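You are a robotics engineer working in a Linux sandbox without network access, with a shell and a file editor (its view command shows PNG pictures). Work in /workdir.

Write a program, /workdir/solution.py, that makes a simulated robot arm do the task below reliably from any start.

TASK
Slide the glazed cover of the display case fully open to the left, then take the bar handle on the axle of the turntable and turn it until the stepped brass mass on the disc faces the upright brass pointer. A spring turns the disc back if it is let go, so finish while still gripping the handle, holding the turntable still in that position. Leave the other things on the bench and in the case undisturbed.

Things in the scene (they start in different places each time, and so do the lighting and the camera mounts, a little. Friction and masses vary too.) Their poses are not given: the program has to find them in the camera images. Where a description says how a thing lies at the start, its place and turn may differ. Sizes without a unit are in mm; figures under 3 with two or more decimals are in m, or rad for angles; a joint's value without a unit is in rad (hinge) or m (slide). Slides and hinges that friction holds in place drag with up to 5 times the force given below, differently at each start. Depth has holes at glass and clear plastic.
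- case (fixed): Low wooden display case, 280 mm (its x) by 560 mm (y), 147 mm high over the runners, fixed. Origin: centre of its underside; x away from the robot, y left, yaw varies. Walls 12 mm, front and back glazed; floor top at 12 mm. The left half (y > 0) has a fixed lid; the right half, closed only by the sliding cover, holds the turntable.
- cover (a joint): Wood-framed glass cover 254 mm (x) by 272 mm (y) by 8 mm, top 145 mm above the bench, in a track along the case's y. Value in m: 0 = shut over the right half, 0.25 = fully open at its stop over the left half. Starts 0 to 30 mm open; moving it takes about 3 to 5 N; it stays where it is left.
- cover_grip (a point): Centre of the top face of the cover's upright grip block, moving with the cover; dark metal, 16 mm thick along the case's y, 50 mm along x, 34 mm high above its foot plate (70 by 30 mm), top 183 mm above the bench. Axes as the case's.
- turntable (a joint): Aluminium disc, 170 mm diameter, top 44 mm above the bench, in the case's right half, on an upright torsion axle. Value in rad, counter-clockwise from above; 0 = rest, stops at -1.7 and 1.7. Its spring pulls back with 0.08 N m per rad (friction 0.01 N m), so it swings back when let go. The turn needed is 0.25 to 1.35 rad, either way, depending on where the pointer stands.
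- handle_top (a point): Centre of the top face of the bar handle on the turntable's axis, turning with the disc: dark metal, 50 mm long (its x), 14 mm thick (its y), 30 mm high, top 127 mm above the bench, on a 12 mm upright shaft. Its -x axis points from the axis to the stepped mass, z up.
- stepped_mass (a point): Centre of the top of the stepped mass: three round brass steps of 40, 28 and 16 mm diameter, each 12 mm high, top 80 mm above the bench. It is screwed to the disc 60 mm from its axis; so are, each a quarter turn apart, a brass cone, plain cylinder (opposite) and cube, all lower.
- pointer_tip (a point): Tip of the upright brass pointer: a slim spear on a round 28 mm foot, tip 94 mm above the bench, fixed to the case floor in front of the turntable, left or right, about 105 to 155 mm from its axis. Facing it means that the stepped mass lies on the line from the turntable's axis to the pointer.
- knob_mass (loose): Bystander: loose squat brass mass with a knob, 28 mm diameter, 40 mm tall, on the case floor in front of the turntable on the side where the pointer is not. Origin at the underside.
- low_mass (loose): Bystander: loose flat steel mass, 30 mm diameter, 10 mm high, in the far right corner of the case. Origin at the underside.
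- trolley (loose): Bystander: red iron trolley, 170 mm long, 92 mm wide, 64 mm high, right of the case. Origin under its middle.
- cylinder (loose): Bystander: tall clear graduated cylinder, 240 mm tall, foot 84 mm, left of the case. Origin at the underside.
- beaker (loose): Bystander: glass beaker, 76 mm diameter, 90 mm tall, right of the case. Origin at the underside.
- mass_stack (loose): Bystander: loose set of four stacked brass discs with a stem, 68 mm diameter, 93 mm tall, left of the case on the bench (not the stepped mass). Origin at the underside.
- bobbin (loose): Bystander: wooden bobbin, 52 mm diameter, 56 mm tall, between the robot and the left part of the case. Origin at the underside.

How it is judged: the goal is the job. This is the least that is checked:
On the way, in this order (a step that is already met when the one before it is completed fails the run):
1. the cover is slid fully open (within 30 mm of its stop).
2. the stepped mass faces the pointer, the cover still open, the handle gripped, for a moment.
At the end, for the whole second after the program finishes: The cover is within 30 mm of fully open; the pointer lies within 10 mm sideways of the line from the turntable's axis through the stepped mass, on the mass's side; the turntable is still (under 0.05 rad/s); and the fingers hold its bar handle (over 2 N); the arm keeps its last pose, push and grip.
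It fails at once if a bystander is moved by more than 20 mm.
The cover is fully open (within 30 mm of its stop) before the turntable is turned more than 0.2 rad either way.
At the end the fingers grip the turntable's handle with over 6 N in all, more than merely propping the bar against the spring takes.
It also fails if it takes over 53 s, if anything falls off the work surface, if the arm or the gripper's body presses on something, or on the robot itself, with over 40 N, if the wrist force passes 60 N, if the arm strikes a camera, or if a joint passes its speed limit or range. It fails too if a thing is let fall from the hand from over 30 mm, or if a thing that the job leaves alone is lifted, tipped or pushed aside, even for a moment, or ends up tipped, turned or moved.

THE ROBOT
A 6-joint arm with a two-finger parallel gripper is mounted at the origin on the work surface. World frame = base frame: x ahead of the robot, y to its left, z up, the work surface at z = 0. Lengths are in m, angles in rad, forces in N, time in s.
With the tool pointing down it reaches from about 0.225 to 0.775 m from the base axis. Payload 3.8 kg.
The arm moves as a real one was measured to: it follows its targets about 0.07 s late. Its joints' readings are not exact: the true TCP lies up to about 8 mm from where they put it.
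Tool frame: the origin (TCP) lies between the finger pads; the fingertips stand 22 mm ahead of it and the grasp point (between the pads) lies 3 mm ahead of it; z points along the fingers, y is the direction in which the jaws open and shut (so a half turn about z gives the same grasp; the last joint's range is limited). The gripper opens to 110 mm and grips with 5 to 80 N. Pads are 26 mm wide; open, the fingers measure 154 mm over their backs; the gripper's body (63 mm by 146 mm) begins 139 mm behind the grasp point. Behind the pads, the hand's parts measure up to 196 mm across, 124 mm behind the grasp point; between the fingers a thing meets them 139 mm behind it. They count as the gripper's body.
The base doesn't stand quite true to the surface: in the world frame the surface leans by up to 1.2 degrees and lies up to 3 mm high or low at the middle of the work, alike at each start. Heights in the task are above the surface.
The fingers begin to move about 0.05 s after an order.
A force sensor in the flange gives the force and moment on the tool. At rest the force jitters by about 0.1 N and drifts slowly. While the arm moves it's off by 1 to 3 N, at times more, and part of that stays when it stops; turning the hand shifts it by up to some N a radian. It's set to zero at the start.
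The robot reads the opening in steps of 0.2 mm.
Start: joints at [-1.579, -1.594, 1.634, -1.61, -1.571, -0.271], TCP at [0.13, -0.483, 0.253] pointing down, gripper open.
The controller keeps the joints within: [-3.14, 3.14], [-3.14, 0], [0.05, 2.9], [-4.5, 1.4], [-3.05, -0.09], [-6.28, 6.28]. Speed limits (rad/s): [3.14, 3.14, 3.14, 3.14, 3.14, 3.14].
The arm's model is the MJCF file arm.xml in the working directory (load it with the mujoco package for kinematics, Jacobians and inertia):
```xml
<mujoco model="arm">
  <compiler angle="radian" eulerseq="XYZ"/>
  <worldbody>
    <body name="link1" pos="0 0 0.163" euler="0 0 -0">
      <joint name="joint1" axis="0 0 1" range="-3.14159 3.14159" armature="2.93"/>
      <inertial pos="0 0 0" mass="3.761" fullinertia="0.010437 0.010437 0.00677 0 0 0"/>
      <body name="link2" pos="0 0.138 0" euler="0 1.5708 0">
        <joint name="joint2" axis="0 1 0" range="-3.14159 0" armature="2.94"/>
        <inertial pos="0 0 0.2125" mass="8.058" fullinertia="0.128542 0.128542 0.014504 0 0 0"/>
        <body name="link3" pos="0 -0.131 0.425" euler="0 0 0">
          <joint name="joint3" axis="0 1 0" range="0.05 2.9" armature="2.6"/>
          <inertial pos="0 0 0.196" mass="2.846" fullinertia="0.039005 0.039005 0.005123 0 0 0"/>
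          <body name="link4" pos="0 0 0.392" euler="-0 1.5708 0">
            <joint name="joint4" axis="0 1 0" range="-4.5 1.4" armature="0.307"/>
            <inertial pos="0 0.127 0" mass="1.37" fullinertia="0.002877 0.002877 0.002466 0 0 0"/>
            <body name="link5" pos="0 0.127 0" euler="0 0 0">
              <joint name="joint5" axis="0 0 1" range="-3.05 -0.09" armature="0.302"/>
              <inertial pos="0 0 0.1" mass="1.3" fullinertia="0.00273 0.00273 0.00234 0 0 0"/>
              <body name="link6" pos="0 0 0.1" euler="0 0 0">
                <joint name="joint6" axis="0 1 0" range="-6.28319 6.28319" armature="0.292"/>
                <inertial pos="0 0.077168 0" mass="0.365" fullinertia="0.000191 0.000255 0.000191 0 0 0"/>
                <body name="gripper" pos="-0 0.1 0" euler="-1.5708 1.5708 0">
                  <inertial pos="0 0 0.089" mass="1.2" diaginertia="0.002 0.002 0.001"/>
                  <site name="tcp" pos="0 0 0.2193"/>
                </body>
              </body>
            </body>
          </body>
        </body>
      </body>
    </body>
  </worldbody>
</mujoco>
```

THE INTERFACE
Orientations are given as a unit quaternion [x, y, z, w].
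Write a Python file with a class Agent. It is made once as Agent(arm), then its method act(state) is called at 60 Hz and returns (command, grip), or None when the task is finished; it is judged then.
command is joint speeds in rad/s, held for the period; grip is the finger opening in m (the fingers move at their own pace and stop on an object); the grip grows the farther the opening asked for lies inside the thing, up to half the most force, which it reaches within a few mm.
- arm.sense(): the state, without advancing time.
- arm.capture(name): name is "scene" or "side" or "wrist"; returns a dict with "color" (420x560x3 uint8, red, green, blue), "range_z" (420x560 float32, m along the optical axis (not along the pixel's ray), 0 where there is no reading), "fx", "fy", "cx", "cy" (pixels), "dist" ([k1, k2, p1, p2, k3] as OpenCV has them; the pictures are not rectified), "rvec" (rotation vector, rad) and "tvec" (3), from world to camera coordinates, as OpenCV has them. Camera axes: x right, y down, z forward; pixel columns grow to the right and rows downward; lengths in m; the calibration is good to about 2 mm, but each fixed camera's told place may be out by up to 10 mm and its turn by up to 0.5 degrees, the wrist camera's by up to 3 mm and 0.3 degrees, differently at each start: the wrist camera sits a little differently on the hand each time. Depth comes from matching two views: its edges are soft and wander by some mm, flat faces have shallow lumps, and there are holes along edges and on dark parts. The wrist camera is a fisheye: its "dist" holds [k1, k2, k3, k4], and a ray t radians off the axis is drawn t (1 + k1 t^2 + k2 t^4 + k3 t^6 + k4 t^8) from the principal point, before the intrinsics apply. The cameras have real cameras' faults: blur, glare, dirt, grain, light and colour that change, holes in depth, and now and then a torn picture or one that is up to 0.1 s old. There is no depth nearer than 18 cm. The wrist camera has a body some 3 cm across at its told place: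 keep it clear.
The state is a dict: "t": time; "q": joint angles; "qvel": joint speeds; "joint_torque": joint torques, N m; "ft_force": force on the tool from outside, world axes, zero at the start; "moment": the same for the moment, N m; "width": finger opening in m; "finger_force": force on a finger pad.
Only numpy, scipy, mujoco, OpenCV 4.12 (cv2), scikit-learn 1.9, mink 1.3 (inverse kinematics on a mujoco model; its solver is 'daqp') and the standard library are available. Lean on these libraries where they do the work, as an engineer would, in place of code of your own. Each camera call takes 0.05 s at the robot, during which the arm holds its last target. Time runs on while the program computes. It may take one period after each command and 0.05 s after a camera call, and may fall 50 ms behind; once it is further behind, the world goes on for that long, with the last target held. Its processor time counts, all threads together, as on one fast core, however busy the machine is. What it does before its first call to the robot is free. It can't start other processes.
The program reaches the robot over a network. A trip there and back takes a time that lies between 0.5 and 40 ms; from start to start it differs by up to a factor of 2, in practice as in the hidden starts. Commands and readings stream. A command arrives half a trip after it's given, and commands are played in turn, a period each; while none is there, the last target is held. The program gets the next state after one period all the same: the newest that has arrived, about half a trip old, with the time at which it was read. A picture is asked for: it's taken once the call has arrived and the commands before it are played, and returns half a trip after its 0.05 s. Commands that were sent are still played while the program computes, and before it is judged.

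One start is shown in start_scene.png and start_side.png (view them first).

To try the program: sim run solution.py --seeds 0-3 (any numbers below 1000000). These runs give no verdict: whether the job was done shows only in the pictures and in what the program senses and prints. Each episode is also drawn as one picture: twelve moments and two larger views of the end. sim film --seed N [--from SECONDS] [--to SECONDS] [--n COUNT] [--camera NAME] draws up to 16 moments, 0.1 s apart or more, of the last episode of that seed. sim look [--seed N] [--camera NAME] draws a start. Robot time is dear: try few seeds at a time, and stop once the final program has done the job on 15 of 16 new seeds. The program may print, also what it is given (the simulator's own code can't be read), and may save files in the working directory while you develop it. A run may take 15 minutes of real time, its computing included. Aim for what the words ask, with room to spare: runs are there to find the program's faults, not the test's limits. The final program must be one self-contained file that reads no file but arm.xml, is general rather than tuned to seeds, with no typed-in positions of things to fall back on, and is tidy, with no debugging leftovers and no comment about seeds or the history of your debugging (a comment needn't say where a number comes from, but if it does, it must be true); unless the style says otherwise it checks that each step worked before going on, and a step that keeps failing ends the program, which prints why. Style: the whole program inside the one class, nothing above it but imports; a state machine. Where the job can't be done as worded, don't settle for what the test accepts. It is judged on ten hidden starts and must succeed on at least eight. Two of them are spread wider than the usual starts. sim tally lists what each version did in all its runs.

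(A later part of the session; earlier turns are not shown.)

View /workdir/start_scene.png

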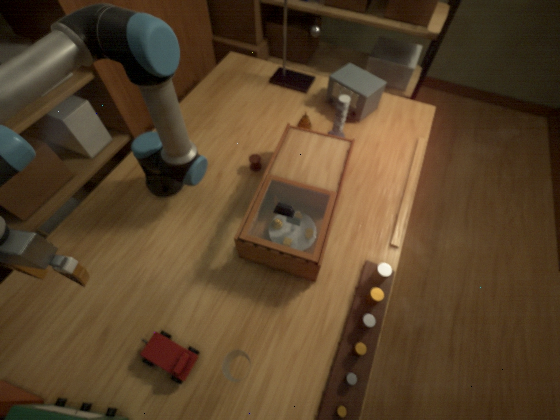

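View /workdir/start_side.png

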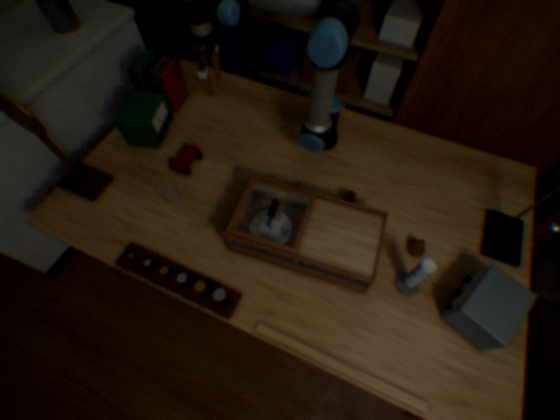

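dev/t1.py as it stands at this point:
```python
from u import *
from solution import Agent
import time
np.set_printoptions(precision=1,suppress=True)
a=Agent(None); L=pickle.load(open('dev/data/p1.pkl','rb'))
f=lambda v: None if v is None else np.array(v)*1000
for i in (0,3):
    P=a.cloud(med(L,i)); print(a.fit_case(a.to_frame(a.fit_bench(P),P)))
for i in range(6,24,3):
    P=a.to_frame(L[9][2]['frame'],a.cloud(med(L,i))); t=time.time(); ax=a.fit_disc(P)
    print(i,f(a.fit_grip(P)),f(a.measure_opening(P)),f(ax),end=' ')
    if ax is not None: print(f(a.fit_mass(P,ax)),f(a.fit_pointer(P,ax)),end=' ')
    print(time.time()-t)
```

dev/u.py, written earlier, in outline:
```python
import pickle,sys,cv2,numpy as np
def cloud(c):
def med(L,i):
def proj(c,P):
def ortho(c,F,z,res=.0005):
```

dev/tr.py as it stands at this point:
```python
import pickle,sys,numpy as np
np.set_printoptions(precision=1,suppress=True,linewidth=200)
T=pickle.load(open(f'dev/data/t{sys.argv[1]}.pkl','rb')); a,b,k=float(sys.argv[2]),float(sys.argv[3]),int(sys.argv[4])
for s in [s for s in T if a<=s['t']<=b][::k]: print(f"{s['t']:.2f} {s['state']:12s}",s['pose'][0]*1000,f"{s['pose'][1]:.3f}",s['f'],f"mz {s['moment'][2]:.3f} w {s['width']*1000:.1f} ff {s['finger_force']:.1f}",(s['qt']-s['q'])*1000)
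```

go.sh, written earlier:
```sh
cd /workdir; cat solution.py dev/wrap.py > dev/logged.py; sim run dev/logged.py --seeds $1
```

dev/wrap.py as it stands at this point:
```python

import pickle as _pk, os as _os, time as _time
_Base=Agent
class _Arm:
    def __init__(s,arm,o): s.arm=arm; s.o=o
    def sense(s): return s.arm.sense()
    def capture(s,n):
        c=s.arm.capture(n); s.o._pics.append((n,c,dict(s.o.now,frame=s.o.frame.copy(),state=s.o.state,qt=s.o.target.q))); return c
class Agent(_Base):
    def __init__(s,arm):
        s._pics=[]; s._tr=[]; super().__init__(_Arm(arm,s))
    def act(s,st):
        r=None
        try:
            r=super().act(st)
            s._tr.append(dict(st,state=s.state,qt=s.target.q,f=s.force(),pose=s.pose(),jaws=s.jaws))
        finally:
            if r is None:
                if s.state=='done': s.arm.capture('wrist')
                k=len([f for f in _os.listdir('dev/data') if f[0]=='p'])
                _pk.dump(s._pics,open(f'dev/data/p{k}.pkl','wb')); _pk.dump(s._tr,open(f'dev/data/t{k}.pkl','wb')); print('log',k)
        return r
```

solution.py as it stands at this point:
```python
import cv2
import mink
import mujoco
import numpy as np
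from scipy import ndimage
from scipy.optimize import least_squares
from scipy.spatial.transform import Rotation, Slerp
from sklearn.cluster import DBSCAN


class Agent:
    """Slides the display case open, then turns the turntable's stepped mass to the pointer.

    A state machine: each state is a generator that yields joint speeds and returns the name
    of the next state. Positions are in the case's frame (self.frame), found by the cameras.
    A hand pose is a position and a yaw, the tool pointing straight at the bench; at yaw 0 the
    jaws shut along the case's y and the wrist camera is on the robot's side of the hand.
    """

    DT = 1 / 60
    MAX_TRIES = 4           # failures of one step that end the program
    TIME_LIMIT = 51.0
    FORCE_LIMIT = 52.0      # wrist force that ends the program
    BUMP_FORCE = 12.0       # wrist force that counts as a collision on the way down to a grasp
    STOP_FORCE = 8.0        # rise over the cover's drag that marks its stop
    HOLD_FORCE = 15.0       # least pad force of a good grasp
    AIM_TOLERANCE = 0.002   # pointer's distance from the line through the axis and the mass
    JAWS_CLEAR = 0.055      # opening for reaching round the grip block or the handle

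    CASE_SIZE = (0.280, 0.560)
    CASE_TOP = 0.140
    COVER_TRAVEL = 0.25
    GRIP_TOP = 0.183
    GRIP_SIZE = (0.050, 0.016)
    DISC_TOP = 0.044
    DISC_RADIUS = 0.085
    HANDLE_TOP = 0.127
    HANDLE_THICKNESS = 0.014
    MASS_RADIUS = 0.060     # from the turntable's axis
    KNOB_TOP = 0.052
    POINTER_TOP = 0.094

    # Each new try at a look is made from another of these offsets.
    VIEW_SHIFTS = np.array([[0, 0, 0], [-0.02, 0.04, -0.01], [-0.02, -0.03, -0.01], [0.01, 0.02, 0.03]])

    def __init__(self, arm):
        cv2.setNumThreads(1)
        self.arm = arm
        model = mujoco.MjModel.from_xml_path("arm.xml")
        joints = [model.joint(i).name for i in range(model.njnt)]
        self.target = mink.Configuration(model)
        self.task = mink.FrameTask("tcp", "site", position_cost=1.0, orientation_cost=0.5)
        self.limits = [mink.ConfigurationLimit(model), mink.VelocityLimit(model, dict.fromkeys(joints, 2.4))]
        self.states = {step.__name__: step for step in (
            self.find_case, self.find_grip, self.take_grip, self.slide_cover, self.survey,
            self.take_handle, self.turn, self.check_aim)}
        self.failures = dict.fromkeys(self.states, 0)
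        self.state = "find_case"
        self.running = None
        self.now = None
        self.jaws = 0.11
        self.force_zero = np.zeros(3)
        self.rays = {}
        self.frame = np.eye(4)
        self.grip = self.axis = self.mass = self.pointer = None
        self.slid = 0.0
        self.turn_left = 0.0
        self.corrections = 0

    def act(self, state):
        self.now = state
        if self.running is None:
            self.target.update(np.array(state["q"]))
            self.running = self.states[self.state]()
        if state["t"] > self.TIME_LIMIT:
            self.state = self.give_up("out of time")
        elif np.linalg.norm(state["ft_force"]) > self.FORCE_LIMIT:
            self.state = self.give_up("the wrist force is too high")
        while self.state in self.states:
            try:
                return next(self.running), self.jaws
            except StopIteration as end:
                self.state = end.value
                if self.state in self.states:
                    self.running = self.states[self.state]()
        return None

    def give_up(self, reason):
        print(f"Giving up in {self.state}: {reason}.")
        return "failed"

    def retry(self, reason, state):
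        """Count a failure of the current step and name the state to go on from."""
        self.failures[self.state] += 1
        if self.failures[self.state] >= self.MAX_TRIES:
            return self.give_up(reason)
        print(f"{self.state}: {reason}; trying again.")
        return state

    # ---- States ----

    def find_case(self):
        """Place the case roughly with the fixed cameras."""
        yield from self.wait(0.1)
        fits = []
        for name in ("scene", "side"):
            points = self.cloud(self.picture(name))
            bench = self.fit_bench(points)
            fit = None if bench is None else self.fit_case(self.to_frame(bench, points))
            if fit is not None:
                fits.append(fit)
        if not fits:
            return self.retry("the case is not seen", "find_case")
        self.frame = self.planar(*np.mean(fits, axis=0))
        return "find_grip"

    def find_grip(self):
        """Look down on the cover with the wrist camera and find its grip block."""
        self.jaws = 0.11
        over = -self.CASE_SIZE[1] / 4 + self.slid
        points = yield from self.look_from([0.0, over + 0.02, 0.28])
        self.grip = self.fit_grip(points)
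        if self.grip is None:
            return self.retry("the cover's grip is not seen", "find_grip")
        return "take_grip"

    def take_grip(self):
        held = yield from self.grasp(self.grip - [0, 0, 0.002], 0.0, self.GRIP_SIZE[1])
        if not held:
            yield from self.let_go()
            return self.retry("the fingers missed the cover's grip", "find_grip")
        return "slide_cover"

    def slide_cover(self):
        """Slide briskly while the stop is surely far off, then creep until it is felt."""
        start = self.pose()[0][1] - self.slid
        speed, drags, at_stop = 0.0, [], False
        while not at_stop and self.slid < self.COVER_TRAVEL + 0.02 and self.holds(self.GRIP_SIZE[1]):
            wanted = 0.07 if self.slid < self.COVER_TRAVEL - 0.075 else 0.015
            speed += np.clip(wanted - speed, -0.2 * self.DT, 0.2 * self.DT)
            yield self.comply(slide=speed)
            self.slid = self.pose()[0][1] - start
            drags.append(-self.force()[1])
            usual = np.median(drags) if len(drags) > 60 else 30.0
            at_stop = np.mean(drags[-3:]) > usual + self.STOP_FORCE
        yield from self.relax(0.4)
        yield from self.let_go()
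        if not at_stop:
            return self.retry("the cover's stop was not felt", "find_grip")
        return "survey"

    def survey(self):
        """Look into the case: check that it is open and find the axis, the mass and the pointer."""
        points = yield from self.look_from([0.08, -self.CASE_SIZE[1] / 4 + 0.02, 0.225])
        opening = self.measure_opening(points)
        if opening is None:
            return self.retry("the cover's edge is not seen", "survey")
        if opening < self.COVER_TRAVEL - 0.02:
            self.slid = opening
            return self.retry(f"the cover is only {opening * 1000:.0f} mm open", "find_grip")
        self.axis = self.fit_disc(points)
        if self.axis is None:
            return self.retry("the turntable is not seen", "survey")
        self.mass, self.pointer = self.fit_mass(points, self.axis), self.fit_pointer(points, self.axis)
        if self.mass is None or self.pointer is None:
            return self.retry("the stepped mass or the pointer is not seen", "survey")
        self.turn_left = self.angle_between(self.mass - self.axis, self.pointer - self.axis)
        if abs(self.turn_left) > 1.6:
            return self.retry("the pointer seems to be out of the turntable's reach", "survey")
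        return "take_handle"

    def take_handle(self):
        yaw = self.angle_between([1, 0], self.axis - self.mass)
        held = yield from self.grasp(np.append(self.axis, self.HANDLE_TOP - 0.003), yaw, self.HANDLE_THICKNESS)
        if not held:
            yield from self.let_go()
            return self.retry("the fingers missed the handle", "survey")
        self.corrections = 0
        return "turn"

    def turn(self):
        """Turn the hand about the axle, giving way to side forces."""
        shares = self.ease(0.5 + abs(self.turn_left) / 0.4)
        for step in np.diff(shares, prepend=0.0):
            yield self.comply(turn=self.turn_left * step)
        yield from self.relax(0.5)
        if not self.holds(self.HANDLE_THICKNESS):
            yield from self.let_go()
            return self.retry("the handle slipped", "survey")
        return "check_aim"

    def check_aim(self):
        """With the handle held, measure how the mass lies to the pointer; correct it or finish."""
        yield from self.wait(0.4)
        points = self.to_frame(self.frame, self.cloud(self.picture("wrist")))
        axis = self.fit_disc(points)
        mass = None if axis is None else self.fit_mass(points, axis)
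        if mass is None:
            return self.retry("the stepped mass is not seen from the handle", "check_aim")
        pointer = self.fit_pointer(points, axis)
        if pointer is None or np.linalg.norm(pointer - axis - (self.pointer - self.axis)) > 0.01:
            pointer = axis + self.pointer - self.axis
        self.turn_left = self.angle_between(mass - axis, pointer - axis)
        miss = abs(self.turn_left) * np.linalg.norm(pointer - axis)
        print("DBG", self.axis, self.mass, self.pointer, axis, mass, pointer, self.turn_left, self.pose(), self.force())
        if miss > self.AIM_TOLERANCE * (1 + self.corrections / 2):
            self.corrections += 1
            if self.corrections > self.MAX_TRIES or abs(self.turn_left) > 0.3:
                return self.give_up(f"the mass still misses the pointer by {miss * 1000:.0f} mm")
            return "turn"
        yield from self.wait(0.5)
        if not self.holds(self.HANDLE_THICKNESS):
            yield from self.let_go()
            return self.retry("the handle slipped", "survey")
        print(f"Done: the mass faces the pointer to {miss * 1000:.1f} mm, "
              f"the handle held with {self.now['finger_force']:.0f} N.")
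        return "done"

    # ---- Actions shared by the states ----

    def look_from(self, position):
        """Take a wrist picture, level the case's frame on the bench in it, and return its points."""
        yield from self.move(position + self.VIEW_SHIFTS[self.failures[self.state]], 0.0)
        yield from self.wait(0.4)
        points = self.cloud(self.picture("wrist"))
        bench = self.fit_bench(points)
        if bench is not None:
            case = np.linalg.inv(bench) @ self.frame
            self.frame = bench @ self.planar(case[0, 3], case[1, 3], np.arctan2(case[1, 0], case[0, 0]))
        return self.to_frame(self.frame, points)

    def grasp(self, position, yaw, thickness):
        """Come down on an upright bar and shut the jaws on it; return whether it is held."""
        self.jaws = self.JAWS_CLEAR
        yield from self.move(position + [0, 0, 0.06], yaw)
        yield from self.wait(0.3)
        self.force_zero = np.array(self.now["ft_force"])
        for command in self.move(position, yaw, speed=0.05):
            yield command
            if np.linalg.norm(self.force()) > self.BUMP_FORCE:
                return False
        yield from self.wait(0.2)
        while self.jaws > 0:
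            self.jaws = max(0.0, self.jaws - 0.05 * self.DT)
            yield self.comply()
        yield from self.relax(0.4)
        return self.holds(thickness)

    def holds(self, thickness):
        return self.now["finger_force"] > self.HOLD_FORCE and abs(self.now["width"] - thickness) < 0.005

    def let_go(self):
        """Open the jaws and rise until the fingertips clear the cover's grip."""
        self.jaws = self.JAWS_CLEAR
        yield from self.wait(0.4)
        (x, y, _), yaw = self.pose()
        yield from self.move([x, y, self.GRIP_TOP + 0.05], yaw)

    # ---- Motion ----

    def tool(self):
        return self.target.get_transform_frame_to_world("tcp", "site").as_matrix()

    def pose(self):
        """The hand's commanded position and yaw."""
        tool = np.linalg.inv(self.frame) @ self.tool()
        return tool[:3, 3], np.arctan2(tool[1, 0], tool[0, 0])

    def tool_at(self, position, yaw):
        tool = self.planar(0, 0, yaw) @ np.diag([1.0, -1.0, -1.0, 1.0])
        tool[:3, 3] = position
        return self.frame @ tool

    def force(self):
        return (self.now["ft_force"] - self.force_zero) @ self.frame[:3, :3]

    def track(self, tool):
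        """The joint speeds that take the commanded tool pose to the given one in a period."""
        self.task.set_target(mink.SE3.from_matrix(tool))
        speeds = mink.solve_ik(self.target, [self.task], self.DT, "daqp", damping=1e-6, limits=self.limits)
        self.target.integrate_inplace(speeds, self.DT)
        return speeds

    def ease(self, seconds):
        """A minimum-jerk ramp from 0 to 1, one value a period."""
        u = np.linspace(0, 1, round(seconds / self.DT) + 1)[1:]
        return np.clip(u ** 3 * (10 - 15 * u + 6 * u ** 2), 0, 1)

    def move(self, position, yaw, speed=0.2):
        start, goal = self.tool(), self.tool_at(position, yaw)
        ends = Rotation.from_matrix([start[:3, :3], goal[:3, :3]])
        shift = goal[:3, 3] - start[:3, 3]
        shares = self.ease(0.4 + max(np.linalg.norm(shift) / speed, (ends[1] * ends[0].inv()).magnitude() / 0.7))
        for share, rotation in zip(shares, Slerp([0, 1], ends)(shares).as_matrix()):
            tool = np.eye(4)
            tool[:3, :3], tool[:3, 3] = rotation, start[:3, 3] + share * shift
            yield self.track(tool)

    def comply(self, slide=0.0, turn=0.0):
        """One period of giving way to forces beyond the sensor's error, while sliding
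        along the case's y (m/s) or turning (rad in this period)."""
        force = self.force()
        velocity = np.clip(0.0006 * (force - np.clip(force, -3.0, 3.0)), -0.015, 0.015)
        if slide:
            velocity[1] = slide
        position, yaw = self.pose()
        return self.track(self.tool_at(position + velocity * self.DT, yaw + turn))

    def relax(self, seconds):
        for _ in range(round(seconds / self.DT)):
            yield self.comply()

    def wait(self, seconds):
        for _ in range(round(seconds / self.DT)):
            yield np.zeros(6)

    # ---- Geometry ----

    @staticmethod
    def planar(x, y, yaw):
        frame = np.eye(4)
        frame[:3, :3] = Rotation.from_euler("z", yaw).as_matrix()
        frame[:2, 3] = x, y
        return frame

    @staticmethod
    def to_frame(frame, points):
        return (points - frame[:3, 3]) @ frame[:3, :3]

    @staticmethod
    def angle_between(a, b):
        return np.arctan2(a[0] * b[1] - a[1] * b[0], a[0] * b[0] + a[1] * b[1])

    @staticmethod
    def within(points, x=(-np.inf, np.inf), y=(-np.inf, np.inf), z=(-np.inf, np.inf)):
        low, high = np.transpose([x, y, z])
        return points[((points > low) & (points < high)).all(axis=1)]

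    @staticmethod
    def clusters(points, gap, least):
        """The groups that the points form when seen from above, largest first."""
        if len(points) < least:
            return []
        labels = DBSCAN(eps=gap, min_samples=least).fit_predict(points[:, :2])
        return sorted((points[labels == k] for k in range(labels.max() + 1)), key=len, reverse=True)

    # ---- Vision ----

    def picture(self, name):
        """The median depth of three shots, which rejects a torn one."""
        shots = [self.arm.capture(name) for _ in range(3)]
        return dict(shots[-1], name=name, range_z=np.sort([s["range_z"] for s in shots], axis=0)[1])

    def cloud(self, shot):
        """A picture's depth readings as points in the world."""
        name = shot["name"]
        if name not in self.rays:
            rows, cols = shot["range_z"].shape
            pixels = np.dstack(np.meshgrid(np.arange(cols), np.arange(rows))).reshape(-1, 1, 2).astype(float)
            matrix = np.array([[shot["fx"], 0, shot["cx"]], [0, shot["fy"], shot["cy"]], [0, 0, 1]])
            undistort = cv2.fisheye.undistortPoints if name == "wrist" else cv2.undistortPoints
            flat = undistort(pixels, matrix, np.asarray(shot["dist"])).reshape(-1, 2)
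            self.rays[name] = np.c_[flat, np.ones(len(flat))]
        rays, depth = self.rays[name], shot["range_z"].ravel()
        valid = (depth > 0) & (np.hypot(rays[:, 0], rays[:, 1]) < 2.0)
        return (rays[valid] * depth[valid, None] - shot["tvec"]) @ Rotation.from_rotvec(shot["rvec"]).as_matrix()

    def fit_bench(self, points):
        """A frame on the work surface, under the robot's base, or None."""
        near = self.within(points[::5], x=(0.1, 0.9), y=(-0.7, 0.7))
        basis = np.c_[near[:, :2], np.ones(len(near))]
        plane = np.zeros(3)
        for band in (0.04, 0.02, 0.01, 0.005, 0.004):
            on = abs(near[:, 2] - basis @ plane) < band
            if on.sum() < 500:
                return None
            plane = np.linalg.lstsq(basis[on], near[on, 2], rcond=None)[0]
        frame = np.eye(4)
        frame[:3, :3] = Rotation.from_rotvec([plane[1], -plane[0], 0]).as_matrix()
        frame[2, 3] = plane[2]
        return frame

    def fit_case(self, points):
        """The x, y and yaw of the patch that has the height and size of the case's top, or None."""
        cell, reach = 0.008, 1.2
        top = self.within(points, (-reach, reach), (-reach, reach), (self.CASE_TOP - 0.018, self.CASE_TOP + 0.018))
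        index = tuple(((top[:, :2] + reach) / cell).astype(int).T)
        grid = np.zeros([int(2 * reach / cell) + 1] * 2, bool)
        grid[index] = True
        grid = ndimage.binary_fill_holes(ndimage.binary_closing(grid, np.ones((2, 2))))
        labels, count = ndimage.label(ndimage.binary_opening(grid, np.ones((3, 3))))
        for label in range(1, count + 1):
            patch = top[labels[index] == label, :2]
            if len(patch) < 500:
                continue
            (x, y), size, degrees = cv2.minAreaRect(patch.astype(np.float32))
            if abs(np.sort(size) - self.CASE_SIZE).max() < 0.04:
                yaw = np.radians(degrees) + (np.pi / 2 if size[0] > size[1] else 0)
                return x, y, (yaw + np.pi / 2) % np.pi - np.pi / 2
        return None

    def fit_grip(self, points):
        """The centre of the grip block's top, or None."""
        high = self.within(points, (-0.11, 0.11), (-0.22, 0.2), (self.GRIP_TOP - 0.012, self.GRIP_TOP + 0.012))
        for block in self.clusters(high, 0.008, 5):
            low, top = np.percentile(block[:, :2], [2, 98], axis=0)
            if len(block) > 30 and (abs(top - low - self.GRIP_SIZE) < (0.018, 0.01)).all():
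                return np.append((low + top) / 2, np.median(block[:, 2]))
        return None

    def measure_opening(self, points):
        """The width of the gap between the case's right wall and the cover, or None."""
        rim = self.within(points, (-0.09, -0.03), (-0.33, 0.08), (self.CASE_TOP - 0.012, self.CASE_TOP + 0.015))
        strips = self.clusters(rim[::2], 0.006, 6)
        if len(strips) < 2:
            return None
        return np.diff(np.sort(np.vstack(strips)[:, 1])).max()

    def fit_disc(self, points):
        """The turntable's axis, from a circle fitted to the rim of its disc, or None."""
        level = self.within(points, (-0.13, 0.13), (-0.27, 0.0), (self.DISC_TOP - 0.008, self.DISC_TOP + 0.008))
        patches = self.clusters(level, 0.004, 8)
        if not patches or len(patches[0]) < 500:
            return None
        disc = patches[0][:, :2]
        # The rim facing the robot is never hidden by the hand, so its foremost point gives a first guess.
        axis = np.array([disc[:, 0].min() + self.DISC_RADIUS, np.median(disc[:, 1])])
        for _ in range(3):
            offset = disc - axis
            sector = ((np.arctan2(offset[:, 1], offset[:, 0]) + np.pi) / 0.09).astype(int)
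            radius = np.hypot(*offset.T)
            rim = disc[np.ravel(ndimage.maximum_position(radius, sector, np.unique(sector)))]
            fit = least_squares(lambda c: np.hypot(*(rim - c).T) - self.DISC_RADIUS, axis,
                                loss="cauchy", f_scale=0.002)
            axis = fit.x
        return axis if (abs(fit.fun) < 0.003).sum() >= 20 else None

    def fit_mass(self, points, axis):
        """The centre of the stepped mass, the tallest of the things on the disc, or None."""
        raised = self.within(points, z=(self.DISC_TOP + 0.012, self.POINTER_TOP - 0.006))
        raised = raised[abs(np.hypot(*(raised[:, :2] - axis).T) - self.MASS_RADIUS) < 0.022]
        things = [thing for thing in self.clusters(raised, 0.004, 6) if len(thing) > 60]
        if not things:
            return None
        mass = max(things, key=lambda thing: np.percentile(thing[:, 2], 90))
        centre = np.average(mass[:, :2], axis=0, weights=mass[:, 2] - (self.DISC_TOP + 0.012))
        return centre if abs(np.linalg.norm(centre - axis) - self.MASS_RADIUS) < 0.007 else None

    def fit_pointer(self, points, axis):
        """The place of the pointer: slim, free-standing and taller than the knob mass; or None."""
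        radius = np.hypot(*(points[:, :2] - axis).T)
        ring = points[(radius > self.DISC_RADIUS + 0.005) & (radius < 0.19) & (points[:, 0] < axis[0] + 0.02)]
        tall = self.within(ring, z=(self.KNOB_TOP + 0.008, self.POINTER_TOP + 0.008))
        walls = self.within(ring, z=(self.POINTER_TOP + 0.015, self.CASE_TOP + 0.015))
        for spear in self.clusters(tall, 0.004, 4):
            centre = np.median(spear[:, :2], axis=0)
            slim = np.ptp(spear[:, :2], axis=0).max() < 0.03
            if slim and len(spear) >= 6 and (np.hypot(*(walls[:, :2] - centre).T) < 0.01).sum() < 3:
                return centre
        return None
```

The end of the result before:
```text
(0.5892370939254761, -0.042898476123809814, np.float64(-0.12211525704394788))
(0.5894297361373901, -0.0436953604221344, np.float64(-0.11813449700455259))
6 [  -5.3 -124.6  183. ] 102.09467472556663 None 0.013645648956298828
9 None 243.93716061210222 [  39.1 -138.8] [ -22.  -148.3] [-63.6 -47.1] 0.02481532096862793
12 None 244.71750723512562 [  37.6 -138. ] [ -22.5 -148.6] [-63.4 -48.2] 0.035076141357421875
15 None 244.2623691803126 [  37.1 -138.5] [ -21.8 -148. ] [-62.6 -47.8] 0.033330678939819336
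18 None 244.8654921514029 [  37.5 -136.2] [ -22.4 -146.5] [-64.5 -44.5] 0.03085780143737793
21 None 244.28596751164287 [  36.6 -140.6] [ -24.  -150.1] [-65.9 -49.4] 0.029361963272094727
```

```bash
cd /workdir; python - <<'E'
s=open('solution.py').read()
a=s.index('        rim = self.within(points, (-0.09'); b=s.index('    def fit_disc')
s=s[:a]+'''        band = self.within(points, (-0.09, -0.03), (-0.33, 0.08))
        inside = self.within(band, y=(-0.25, 0.0), z=(0.0, self.POINTER_TOP))
        if len(inside) < 50:
            return 0.0
        rim = self.within(band, z=(self.CASE_TOP - 0.012, self.CASE_TOP + 0.015))
        strips = self.clusters(rim[::2], 0.006, 6)
        if not strips:
            return None
        across = np.vstack(strips)[:, 1] - np.median(inside[:, 1])
        left, right = across[across > 0], across[across < 0]
        return left.min() - right.max() if len(left) and len(right) else None

'''+s[b:]
open('solution.py','w').write(s)
E
python dev/t1.py; bash dev/go.sh 1-3
```

```text
(0.5892370939254761, -0.042898476123809814, np.float64(-0.12211525704394788))
(0.5894297361373901, -0.0436953604221344, np.float64(-0.11813449700455259))
6 [  -5.3 -124.6  183. ] 0.0 None 0.010212898254394531
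9 None 243.93716061210222 [  39.1 -138.8] [ -22.  -148.3] [-63.6 -47.1] 0.029921531677246094
12 None 244.71750723512565 [  37.6 -138. ] [ -22.5 -148.6] [-63.4 -48.2] 0.04237174987792969
15 None 244.2623691803126 [  37.1 -138.5] [ -21.8 -148. ] [-62.6 -47.8] 0.03601360321044922
18 None 244.86549215140292 [  37.5 -136.2] [ -22.4 -146.5] [-64.5 -44.5] 0.034592628479003906
21 None 244.2859675116429 [  36.6 -140.6] [ -24.  -150.1] [-65.9 -49.4] 0.03213691711425781
seed 1: ran (28.37 s)
  peaks (forces smoothed over 0.04 s; joint_speed as a share of its limit): {'wrist_N': 20.83, 'joint_speed': 0.51}
  printed:
    DBG [ 0.02441291 -0.14258548] [-0.03565749 -0.1382066 ] [-0.06691686 -0.05248663] [ 0.02176818 -0.14288081] [-0.02147768 -0.10140486] [-0.07085607 -0.05423027] 0.0010296406393619977 (array([ 0.02437025, -0.14040806,  0.12400516]), np.float64(-0.7786108547035823)) [-2.85208623 -2.90143803 -0.55748195]
    Done: the mass faces the pointer to 0.1 mm, the handle held with 40 N.
    log 3
seed 2: ran (27.62 s)
  peaks (forces smoothed over 0.04 s; joint_speed as a share of its limit): {'wrist_N': 23.16, 'joint_speed': 0.55}
  printed:
    DBG [ 0.02712182 -0.14714647] [-0.02869867 -0.12860734] [-0.07085411 -0.05577511] [ 0.02669587 -0.15061252] [-0.0181676  -0.10970473] [-0.07253296 -0.0590496 ] -0.005928376510888762 (array([ 0.02639804, -0.149127  ,  0.124     ]), np.float64(-0.7505298585771931)) [-3.04722009 -3.48610917  1.3481412 ]
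    Done: the mass faces the pointer to 0.8 mm, the handle held with 40 N.
    log 2
seed 3: ran (29.84 s)
  peaks (forces smoothed over 0.04 s; joint_speed as a share of its limit): {'wrist_N': 18.38, 'joint_speed': 0.54}
  printed:
    DBG [ 0.01952652 -0.14242946] [-0.03806733 -0.12834768] [-0.06788121 -0.23416268] [ 0.01993876 -0.1403018 ] [-0.02178177 -0.18501114] [-0.06746897 -0.23203501] -0.010426000372694706 (array([ 0.01953837, -0.14052964,  0.1240162 ]), np.float64(0.8095349858976433)) [-1.90949154  2.70948795  2.40057564]
    Done: the mass faces the pointer to 1.3 mm, the handle held with 40 N.
    log 4
seed 1 drawn, picture: /workdir/pics/film_5_1.png
seed 2 drawn, picture: /workdir/pics/film_5_2.png
seed 3 drawn, picture: /workdir/pics/film_5_3.png
3 run
```

```bash
cd /workdir; cat > dev/chk.py <<'E'
# colour check of the end state, independent of the depth fits: drawn at the heights of the features
from u import *
from solution import Agent
a=Agent(None); tiles=[]
for k in sys.argv[1:]:
    L=pickle.load(open(f'dev/data/p{k}.pkl','rb')); c=L[-1][1]; F=L[-1][2]['frame']
    im=ortho(c,F,.044); im=np.uint8(np.clip(im*(230/np.percentile(im,97)),0,255))
    c=dict(c,name='wrist'); P=a.to_frame(F,a.cloud(c)); ax=a.fit_disc(P)
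    px=lambda p:(int(round(-p[1]/.0005)),int(round((.14-p[0])/.0005)))
    R=cv2.Rodrigues(c['rvec'])[0]; C=a.to_frame(F,-R.T@c['tvec'])
    at=lambda p,z: C[:2]+(p-C[:2])*(C[2]-.044)/(C[2]-z)
    if ax is not None:
        m=a.fit_mass(P,ax); p=a.fit_pointer(P,ax); cv2.circle(im,px(ax),170,(0,0,255),1)
        if m is not None: cv2.circle(im,px(at(m,.056)),42,(255,0,0),1); cv2.line(im,px(ax),px(ax+(m-ax)*2.8),(0,255,0),1)
        if p is not None: cv2.circle(im,px(at(p,.016)),26,(255,0,255),1); cv2.circle(im,px(at(p,.094)),2,(255,0,0),-1)
    cv2.putText(im,k,(5,25),0,.8,(255,255,255),2); tiles.append(im)
while len(tiles)%3: tiles.append(tiles[0]*0)
cv2.imwrite('dev/o.png',np.vstack([np.hstack(tiles[i:i+3]) for i in range(0,len(tiles),3)]))
E
python dev/chk.py 2 3 4; python dev/tr.py 4 19 30 12
```

View /workdir/dev/o.png

View /workdir/pics/film_5_3.png

```text
19.00 survey       [  80. -120.  225.] -0.000 [-0.6  0.5  0. ] mz -0.013 w 55.1 ff 0.0 [ 0.1 -0.1  0.  -0.   0.  -0. ]
19.20 survey       [  80. -120.  225.] -0.000 [-0.6  0.4 -0.3] mz -0.013 w 55.1 ff 0.0 [ 0.  0. -0. -0.  0.  0.]
19.55 take_handle  [  77.  -121.   223.1] -0.012 [0.5 0.5 0.3] mz 0.001 w 55.1 ff 0.0 [-2.6 -6.1 13.3 -7.1  0.1  7.2]
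19.75 take_handle  [  55.8 -128.9  208.7] -0.096 [ 0.3 -0.6  1.3] mz -0.005 w 55.1 ff 0.0 [-10.6 -22.1  48.7 -26.3   0.4  27.7]
19.95 take_handle  [  29.2 -138.8  190.6] -0.201 [-3.  -0.1 -0.5] mz -0.016 w 55.1 ff 0.0 [-10.3 -18.   40.6 -22.8   0.5  25. ]
20.15 take_handle  [  19.6 -142.4  184. ] -0.240 [-2.5 -1.2 -0.7] mz -0.025 w 55.1 ff 0.0 [-1.6 -2.7  6.2 -4.   0.2  4.3]
20.35 take_handle  [  19.5 -142.4  184. ] -0.240 [-2.1 -0.2  0.3] mz -0.023 w 55.1 ff 0.0 [ 0.1  0.1 -0.  -0.  -0.   0. ]
20.55 take_handle  [  19.5 -142.4  184. ] -0.240 [ 0.  -0.1  0.3] mz -0.026 w 55.1 ff 0.0 [ 0.   0.   0.1 -0.1  0.   0. ]
20.75 take_handle  [  19.5 -142.4  181.9] -0.240 [-0.3 -0.4  0.7] mz -0.021 w 55.1 ff 0.0 [ 0.   0.6  2.5 -2.9 -0.   0. ]
20.95 take_handle  [  19.5 -142.4  174.9] -0.240 [1.3 0.1 1. ] mz -0.006 w 55.1 ff 0.0 [ 0.   1.6  6.3 -7.6 -0.   0. ]
21.15 take_handle  [  19.5 -142.4  163.2] -0.240 [ 0.4 -0.1  0.9] mz -0.017 w 55.1 ff 0.0 [  0.    2.6   9.  -11.4   0.    0. ]
21.35 take_handle  [  19.5 -142.4  149.3] -0.240 [ 0.6  0.1 -0.3] mz -0.012 w 55.1 ff 0.0 [  0.    3.1   9.4 -12.5   0.    0. ]
21.55 take_handle  [  19.5 -142.4  136.6] -0.240 [-0.5  0.2  0.3] mz -0.034 w 55.1 ff 0.0 [  0.    3.    7.6 -10.6   0.    0. ]
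21.75 take_handle  [  19.5 -142.4  127.9] -0.240 [-0.   0.5  0.7] mz -0.021 w 55.1 ff 0.0 [ 0.   1.9  4.5 -6.5  0.   0. ]
21.95 take_handle  [  19.5 -142.4  124.3] -0.240 [ 0.3 -0.3  0.6] mz -0.030 w 55.1 ff 0.0 [ 0.   0.5  1.3 -2.   0.   0. ]
22.15 take_handle  [  19.5 -142.4  124. ] -0.240 [ 0.7 -0.1  0. ] mz -0.013 w 55.1 ff 0.0 [ 0. -0. -0. -0.  0. -0.]
22.35 take_handle  [  19.5 -142.4  124. ] -0.240 [0.5 0.1 0.4] mz -0.019 w 55.1 ff 0.0 [ 0.  0.  0. -0.  0. -0.]
22.55 take_handle  [  19.5 -142.4  124. ] -0.240 [ 0.9 -0.2  0. ] mz -0.019 w 47.0 ff 0.0 [ 0.  0.  0. -0.  0.  0.]
22.75 take_handle  [  19.5 -142.4  124. ] -0.240 [0.6 0.2 0.1] mz -0.018 w 37.0 ff 0.0 [ 0.  0.  0. -0.  0.  0.]
22.95 take_handle  [  19.5 -142.4  124. ] -0.240 [0.7 0.1 0.4] mz -0.013 w 26.9 ff 0.0 [ 0.  0.  0. -0.  0.  0.]
23.15 take_handle  [  19.5 -142.4  124. ] -0.240 [ 0.7  0.1 -0.1] mz -0.029 w 17.0 ff 0.0 [ 0.  0.  0. -0.  0. -0.]
23.35 take_handle  [  19.5 -142.4  124. ] -0.240 [2.  3.  0.1] mz -0.014 w 11.9 ff 40.0 [-0.3  0.  -0.  -0.1 -0.8 -0. ]
23.55 take_handle  [  19.5 -142.4  124. ] -0.240 [2.6 3.2 0.2] mz -0.017 w 11.9 ff 40.0 [-0.3  0.  -0.  -0.1 -0.8  0. ]
23.75 take_handle  [  19.5 -142.4  124. ] -0.240 [2.1 3.1 0.1] mz -0.005 w 11.9 ff 40.0 [-0.3 -0.  -0.  -0.1 -0.8 -0. ]
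23.95 turn         [  19.5 -142.4  124. ] -0.239 [1.9 3.  0.5] mz -0.019 w 11.9 ff 40.0 [-0.3 -0.  -0.  -0.1 -0.8 -0.8]
24.15 turn         [  19.5 -142.3  124. ] -0.227 [ 1.7  3.  -0.1] mz -0.024 w 11.9 ff 40.0 [-0.3  0.  -0.  -0.1 -0.8 -5.9]
24.35 turn         [  19.5 -142.3  124. ] -0.196 [1.9 3.6 0.3] mz -0.025 w 11.9 ff 40.0 [ -0.3  -0.   -0.   -0.1  -0.8 -13.8]
24.55 turn         [  19.5 -142.3  124. ] -0.141 [1.8 3.3 0.2] mz -0.017 w 11.9 ff 40.0 [ -0.3  -0.   -0.   -0.1  -0.9 -23. ]
24.75 turn         [  19.5 -142.3  124. ] -0.062 [2.  3.6 0.5] mz -0.036 w 11.9 ff 40.0 [ -0.4   0.   -0.   -0.1  -1.1 -31.9]
24.95 turn         [  19.5 -142.1  124. ] 0.039 [2.1 4.4 1.3] mz -0.038 w 11.9 ff 40.0 [ -0.4  -0.    0.   -0.1  -1.2 -39.3]
25.15 turn         [  19.5 -141.9  124. ] 0.155 [2.6 4.  0.7] mz -0.051 w 11.9 ff 40.0 [ -0.3  -0.    0.   -0.2  -1.2 -44.4]
25.35 turn         [  19.5 -141.7  124. ] 0.280 [1.6 4.1 0.8] mz -0.056 w 11.9 ff 40.0 [ -0.4   0.   -0.   -0.3  -1.2 -46.8]
25.55 turn         [  19.5 -141.5  124. ] 0.405 [1.5 5.3 1.6] mz -0.058 w 11.9 ff 40.0 [ -0.3   0.   -0.   -0.4  -1.2 -46. ]
25.75 turn         [  19.5 -141.3  124. ] 0.522 [0.3 5.9 1.7] mz -0.094 w 11.9 ff 40.0 [ -0.3   0.1  -0.   -0.6  -1.1 -42.4]
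25.95 turn         [  19.5 -141.1  124. ] 0.624 [0.2 4.9 1.1] mz -0.090 w 11.9 ff 40.0 [ -0.3   0.1  -0.   -0.8  -1.  -36.1]
26.15 turn         [  19.5 -140.9  124. ] 0.705 [-0.   5.6  2.6] mz -0.089 w 11.9 ff 40.0 [ -0.2   0.2  -0.   -0.9  -0.8 -27.8]
26.35 turn         [  19.5 -140.7  124. ] 0.762 [-1.7  4.3  2.8] mz -0.104 w 11.9 ff 40.0 [ -0.2   0.2  -0.1  -1.   -0.6 -18.7]
26.55 turn         [  19.5 -140.6  124. ] 0.795 [-1.7  3.6  2.8] mz -0.094 w 11.9 ff 40.0 [-0.2  0.2 -0.1 -1.  -0.5 -9.9]
26.75 turn         [  19.5 -140.6  124. ] 0.808 [-1.8  3.2  2.7] mz -0.117 w 11.9 ff 40.0 [-0.2  0.2 -0.1 -1.  -0.4 -3.1]
26.95 turn         [  19.5 -140.5  124. ] 0.810 [-1.8  2.8  2.6] mz -0.105 w 11.9 ff 40.0 [-0.2  0.2 -0.1 -1.  -0.4 -0.2]
27.15 turn         [  19.5 -140.5  124. ] 0.810 [-2.   2.9  2.6] mz -0.118 w 11.9 ff 40.0 [-0.2  0.2 -0.1 -1.  -0.4 -0.1]
27.35 turn         [  19.5 -140.5  124. ] 0.810 [-1.7  3.1  3. ] mz -0.125 w 11.9 ff 40.0 [-0.2  0.2 -0.1 -1.  -0.4 -0.1]
27.55 check_aim    [  19.5 -140.5  124. ] 0.810 [-2.2  3.1  2.5] mz -0.093 w 11.9 ff 40.0 [-0.2  0.2 -0.1 -1.  -0.4 -0.1]
27.75 check_aim    [  19.5 -140.5  124. ] 0.810 [-2.3  2.7  2.6] mz -0.107 w 11.9 ff 40.0 [-0.2  0.2 -0.1 -1.  -0.4 -0.1]
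28.11 check_aim    [  19.5 -140.5  124. ] 0.810 [-1.8  2.7  2.7] mz -0.121 w 11.9 ff 40.0 [-0.2  0.2 -0.1 -1.  -0.4 -0.1]
28.31 check_aim    [  19.5 -140.5  124. ] 0.810 [-1.8  3.1  2.6] mz -0.121 w 11.9 ff 40.0 [-0.2  0.2 -0.1 -1.  -0.4 -0.1]
```

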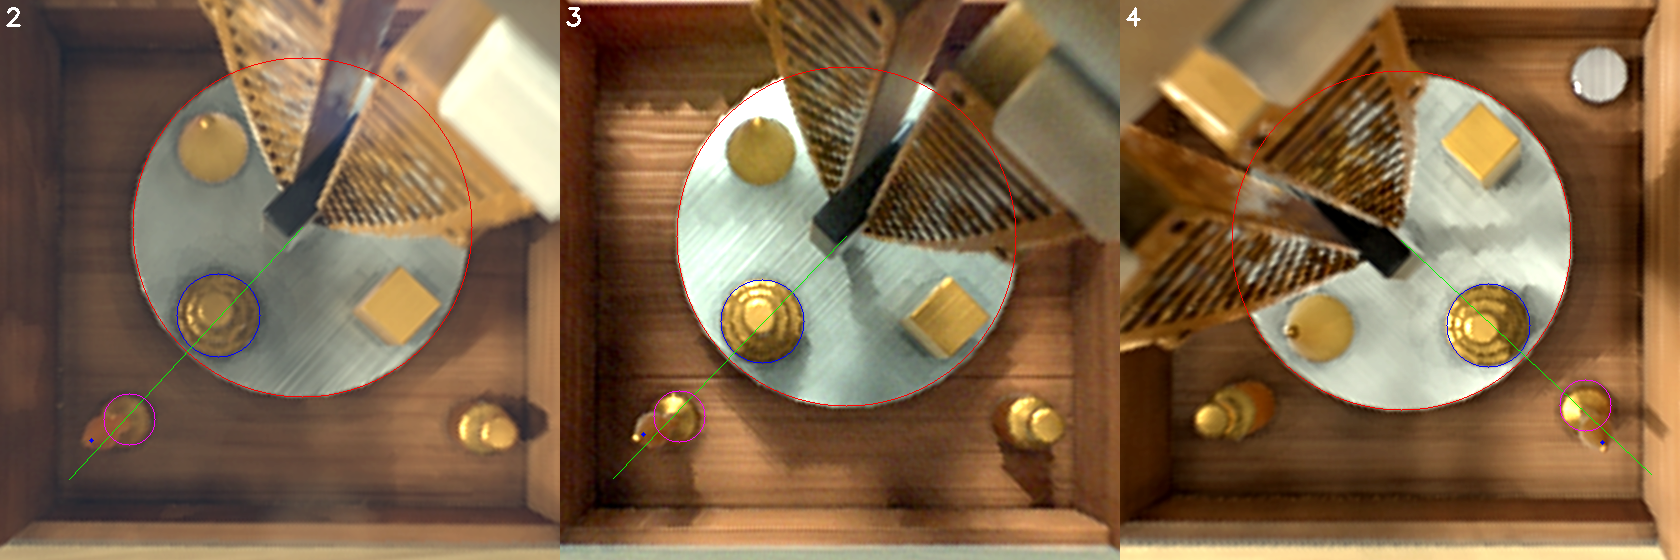

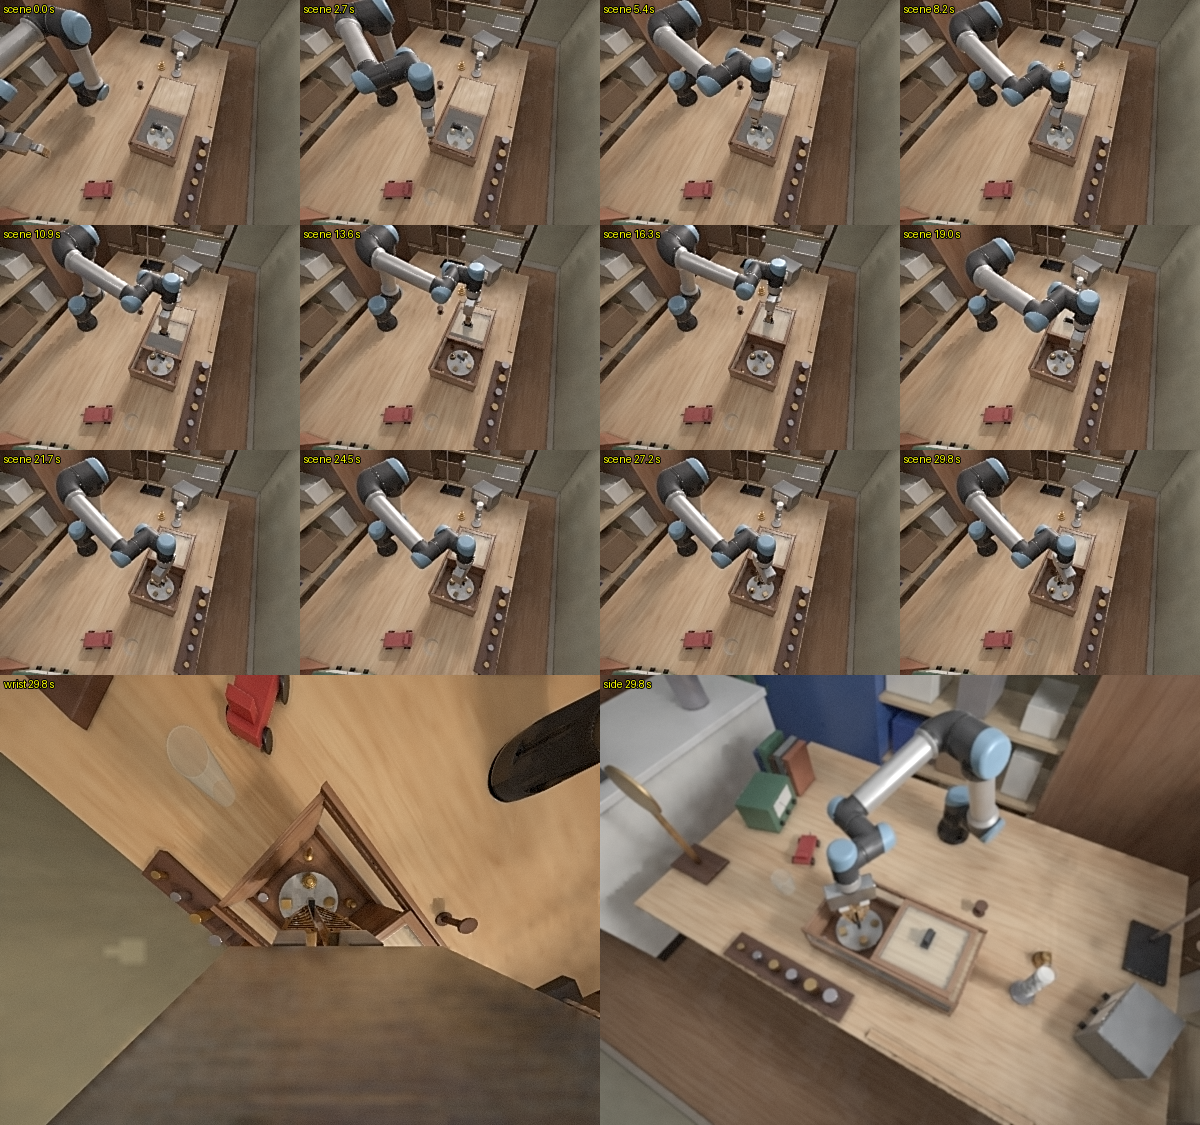

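```bash
cd /workdir; cat > dev/mg.py <<'E'
from u import *
from solution import Agent
np.set_printoptions(precision=1,suppress=True,linewidth=200)
a=Agent(None); f=lambda v: None if v is None else np.array(v)*1000
for k in sys.argv[1:]:
    L=pickle.load(open(f'dev/data/p{k}.pkl','rb')); T=pickle.load(open(f'dev/data/t{k}.pkl','rb')); print('== log',k)
    for i in range(0,len(L)-2,3):
        c=med(L,i); st=L[i][2]; W=a.cloud(c)
        if c['name']!='wrist': print('  ',c['name'],f(a.fit_case(a.to_frame(a.fit_bench(W),W))),end=''); continue
        P=a.to_frame(L[min(i+3,len(L)-1)][2]['frame'],W)
        if st['state']=='find_grip':
            h=a.within(P,(-.11,.11),(-.22,.2),(.171,.195)); print('\n   grip',f(a.fit_grip(P)),[(len(b),f(np.diff(np.percentile(b[:,:2],[2,98],axis=0),axis=0)[0]).round().tolist()) for b in a.clusters(h,.008,5)]); continue
        ax=a.fit_disc(P)
        if ax is None: print('   NO DISC'); continue
        r=np.hypot(*(P[:,:2]-ax).T); ring=P[(r>.09)&(r<.19)&(P[:,0]<ax[0]+.02)]; p=a.fit_pointer(P,ax); m=a.fit_mass(P,ax)
        inner=a.within(ring,(ax[0]-.13,1),(ax[1]-.11,ax[1]+.11),(.02,.11)); kn=inner[(inner[:,1]-ax[1])*(p[1]-ax[1])<0] if p is not None else inner
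        print('  ',st['state'],'open',f(a.measure_opening(P)),'ax',f(ax),'discz',f(np.median(P[(r>.025)&(r<.04),2])).round(1),'m',f(m-ax) if m is not None else None,'p',f(p-ax) if p is not None else None,'knobtop',f(kn[:,2].max()).round())
        print('       tall',[(len(b),f(np.median(b,0)-np.r_[ax,0]).round().tolist(),round(np.ptp(b[:,:2],axis=0).max()*1000)) for b in a.clusters(a.within(ring,z=(.06,.102)),.004,4)])
    S=[s for s in T if s['state']=='slide_cover']; print('   slide',round(1000*(max(s['pose'][0][1] for s in S)-S[0]['pose'][0][1])),'drag',round(-S[100]['f'][1],1),'max|f|',np.abs([s['f'] for s in S]).max(0),'descent max',max(np.linalg.norm(s['f']) for s in T if s['state'][:4]=='take' and s['jaws']==.055 and s['pose'][0][2]<(.22 if s['state']=='take_grip' else .17)).round(1),'end qvel',np.abs([s['qvel'] for s in T[-20:]]).max().round(4), 'q3 min',min(s['q'][2] for s in T).round(2))
E
python dev/mg.py 2 3 4
```

```text
== log 2
   scene [636.9  46.5 -98.1]   side [655.1  37.1 -93.8]
   grip [ -12.  -126.9  181.9] [(298, [48.0, 15.0])]
   survey open 241.87868387431266 ax [  27.1 -147.1] discz 43.8 m [-55.8  18.5] p [-98.   91.4] knobtop 52.0
       tall [(621, [-61.0, -130.0, 82.0], 160), (35, [-98.0, 91.0, 73.0], 12)]
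   check_aim open None ax [  26.7 -150.6] discz 43.6 m [-44.9  40.9] p [-99.2  91.6] knobtop 51.0
       tall [(890, [-92.0, -129.0, 82.0], 94), (72, [-99.0, 92.0, 74.0], 13)]
   slide 236 drag 13.3 max|f| [ 4.2 24.1  4.7] descent max 2.3 end qvel 0.003 q3 min 1.05
== log 3
   scene [633.3  37.4 110.1]   side [626.4  31.3 104.9]
   grip [  -9.4 -119.2  184.3] [(301, [48.0, 16.0])]
   survey open 244.50676941317727 ax [  24.4 -142.6] discz 43.9 m [-60.1   4.4] p [-91.3  90.1] knobtop 53.0
       tall [(624, [-57.0, -128.0, 83.0], 161), (39, [-91.0, 90.0, 74.0], 13), (16, [13.0, 138.0, 62.0], 16)]
   check_aim open None ax [  21.8 -142.9] discz 45.2 m [-43.2  41.5] p [-92.6  88.7] knobtop 54.0
       tall [(849, [-95.0, -129.0, 82.0], 89), (89, [-93.0, 89.0, 77.0], 13)]
   slide 238 drag 10.9 max|f| [ 4.1 23.   4.8] descent max 2.1 end qvel 0.0029 q3 min 1.04
== log 4
   scene [613.5  33.8  24.9]   side [614.9  27.3  15.3]
   grip [ -11.2 -131.6  182.4] [(231, [48.0, 15.0])]
   survey open 243.28507987849002 ax [  19.5 -142.4] discz 43.8 m [-57.6  14.1] p [-87.4 -91.7] knobtop 52.0
       tall [(603, [-61.0, -126.0, 83.0], 163), (35, [-87.0, -92.0, 74.0], 13), (5, [-96.0, -99.0, 70.0], 7)]
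   check_aim open None ax [  19.9 -140.3] discz 43.9 m [-41.7 -44.7] p [-61.7 134.5] knobtop 90.0
       tall [(904, [-57.0, -128.0, 84.0], 160), (82, [-62.0, 135.0, 73.0], 16), (80, [-88.0, -94.0, 75.0], 13)]
   slide 249 drag 7.8 max|f| [ 4.  19.7  5.3] descent max 2.4 end qvel 0.0029 q3 min 1.12
```

```bash
cd /workdir; python - <<'E'
s=open('solution.py').read()
a=s.index('        radius = np.hypot(*(points[:, :2] - axis).T)\n        ring')
s=s[:a]+'''        radius = np.hypot(*(points[:, :2] - axis).T)
        ring = points[(radius > self.DISC_RADIUS + 0.005) & (radius < 0.19) & (points[:, 0] < axis[0] + 0.02)]
        tall = self.within(ring, z=(self.KNOB_TOP + 0.008, self.POINTER_TOP + 0.008))
        ground = self.within(points, z=(0.004, self.DISC_TOP + 0.006))[:, :2]
        for spear in self.clusters(tall, 0.004, 4):
            if len(spear) < 8 or np.ptp(spear[:, :2], axis=0).max() > 0.03:
                continue
            centre = np.median(spear[:, :2], axis=0)
            # A piece of wall has ground on one side only; the pointer has it nearly all round.
            around = ground - centre
            around = around[abs(np.hypot(*around.T) - 0.022) < 0.008]
            bearings = np.sort(np.arctan2(around[:, 1], around[:, 0]))
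            if len(bearings) and np.diff(bearings, append=bearings[0] + 2 * np.pi).max() < 2.3:
                return centre
        return None
'''
s=''.join(l for l in s.splitlines(True) if 'DBG' not in l)
s=s.replace('''        yield from self.relax(0.4)
        yield from self.let_go()
        if not at_stop:
            return self.retry("the cover's stop was not felt", "find_grip")
''','''        held = self.holds(self.GRIP_SIZE[1])
        yield from self.relax(0.4)
        yield from self.let_go()
        if not held:
            return self.retry("the cover's grip slipped", "find_grip")
''')
s=s.replace("pointer - axis - (self.pointer - self.axis)) > 0.01:","pointer - axis - (self.pointer - self.axis)) > 0.008:")
open('solution.py','w').write(s)
s=open('dev/mg.py').read()
s=s.replace("round(np.ptp(b[:,:2],axis=0).max()*1000))","round(np.ptp(b[:,:2],axis=0).max()*1000),gap(P,b))").replace("for k in sys","""def gap(P,b):
    g=a.within(P,z=(.004,.05))[:,:2]-np.median(b[:,:2],0); g=g[abs(np.hypot(*g.T)-.022)<.008]; t=np.sort(np.arctan2(g[:,1],g[:,0]))
    return float(np.diff(t,append=t[0]+2*np.pi).max().round(1)) if len(t) else 6.3
for k in sys""")
open('dev/mg.py','w').write(s)
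E
python dev/mg.py 2 3 4 | grep tall; python dev/t1.py; bash dev/go.sh 4-8
```

```text
       tall [(621, [-61.0, -130.0, 82.0], 160, 3.1), (35, [-98.0, 91.0, 73.0], 12, 0.2)]
       tall [(890, [-92.0, -129.0, 82.0], 94, 2.9), (72, [-99.0, 92.0, 74.0], 13, 0.8)]
       tall [(624, [-57.0, -128.0, 83.0], 161, 3.0), (39, [-91.0, 90.0, 74.0], 13, 0.3), (16, [13.0, 138.0, 62.0], 16, 3.0)]
       tall [(849, [-95.0, -129.0, 82.0], 89, 2.9), (89, [-93.0, 89.0, 77.0], 13, 0.1)]
       tall [(603, [-61.0, -126.0, 83.0], 163, 3.0), (35, [-87.0, -92.0, 74.0], 13, 0.5), (5, [-96.0, -99.0, 70.0], 7, 0.3)]
       tall [(904, [-57.0, -128.0, 84.0], 160, 3.0), (82, [-62.0, 135.0, 73.0], 16, 3.8), (80, [-88.0, -94.0, 75.0], 13, 0.1)]
(0.5892370939254761, -0.042898476123809814, np.float64(-0.12211525704394788))
(0.5894297361373901, -0.0436953604221344, np.float64(-0.11813449700455259))
6 [  -5.3 -124.6  183. ] 0.0 None 0.008341789245605469
9 None 243.93716061210222 [  39.1 -138.8] [ -22.  -148.3] [-63.6 -47.1] 0.0258939266204834
12 None 244.71750723512565 [  37.6 -138. ] [ -22.5 -148.6] [-63.4 -48.2] 0.03574109077453613
15 None 244.2623691803126 [  37.1 -138.5] [ -21.8 -148. ] [-62.6 -47.8] 0.03158831596374512
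18 None 244.86549215140292 [  37.5 -136.2] [ -22.4 -146.5] [-64.5 -44.5] 0.03169608116149902
21 None 244.2859675116429 [  36.6 -140.6] [ -24.  -150.1] [-65.9 -49.4] 0.028005123138427734
seed 4: ran (28.33 s)
  peaks (forces smoothed over 0.04 s; joint_speed as a share of its limit): {'wrist_N': 20.33, 'joint_speed': 0.6}
  printed:
    Done: the mass faces the pointer to 0.8 mm, the handle held with 40 N.
    log 5
seed 5: ran (28.4 s, 0.05 s of it while the program computed)
  peaks (forces smoothed over 0.04 s; joint_speed as a share of its limit): {'wrist_N': 22.79, 'joint_speed': 0.59}
  printed:
    Done: the mass faces the pointer to 0.3 mm, the handle held with 40 N.
    log 7
seed 6: ran (28.85 s)
  peaks (forces smoothed over 0.04 s; joint_speed as a share of its limit): {'wrist_N': 16.93, 'joint_speed': 0.58}
  printed:
    Done: the mass faces the pointer to 0.2 mm, the handle held with 40 N.
    log 8
seed 7: ran (28.28 s, 0.05 s of it while the program computed)
  peaks (forces smoothed over 0.04 s; joint_speed as a share of its limit): {'wrist_N': 23.5, 'joint_speed': 0.56}
  printed:
    Done: the mass faces the pointer to 0.8 mm, the handle held with 40 N.
    log 6
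seed 8: ran (30.35 s)
  peaks (forces smoothed over 0.04 s; joint_speed as a share of its limit): {'wrist_N': 20.33, 'joint_speed': 0.52}
  printed:
    Done: the mass faces the pointer to 0.1 mm, the handle held with 40 N.
    log 9
seed 4 drawn, picture: /workdir/pics/film_10_4.png
seed 5 drawn, picture: /workdir/pics/film_10_5.png
seed 6 drawn, picture: /workdir/pics/film_10_6.png
seed 7 drawn, picture: /workdir/pics/film_10_7.png
seed 8 drawn, picture: /workdir/pics/film_10_8.png
5 run
```

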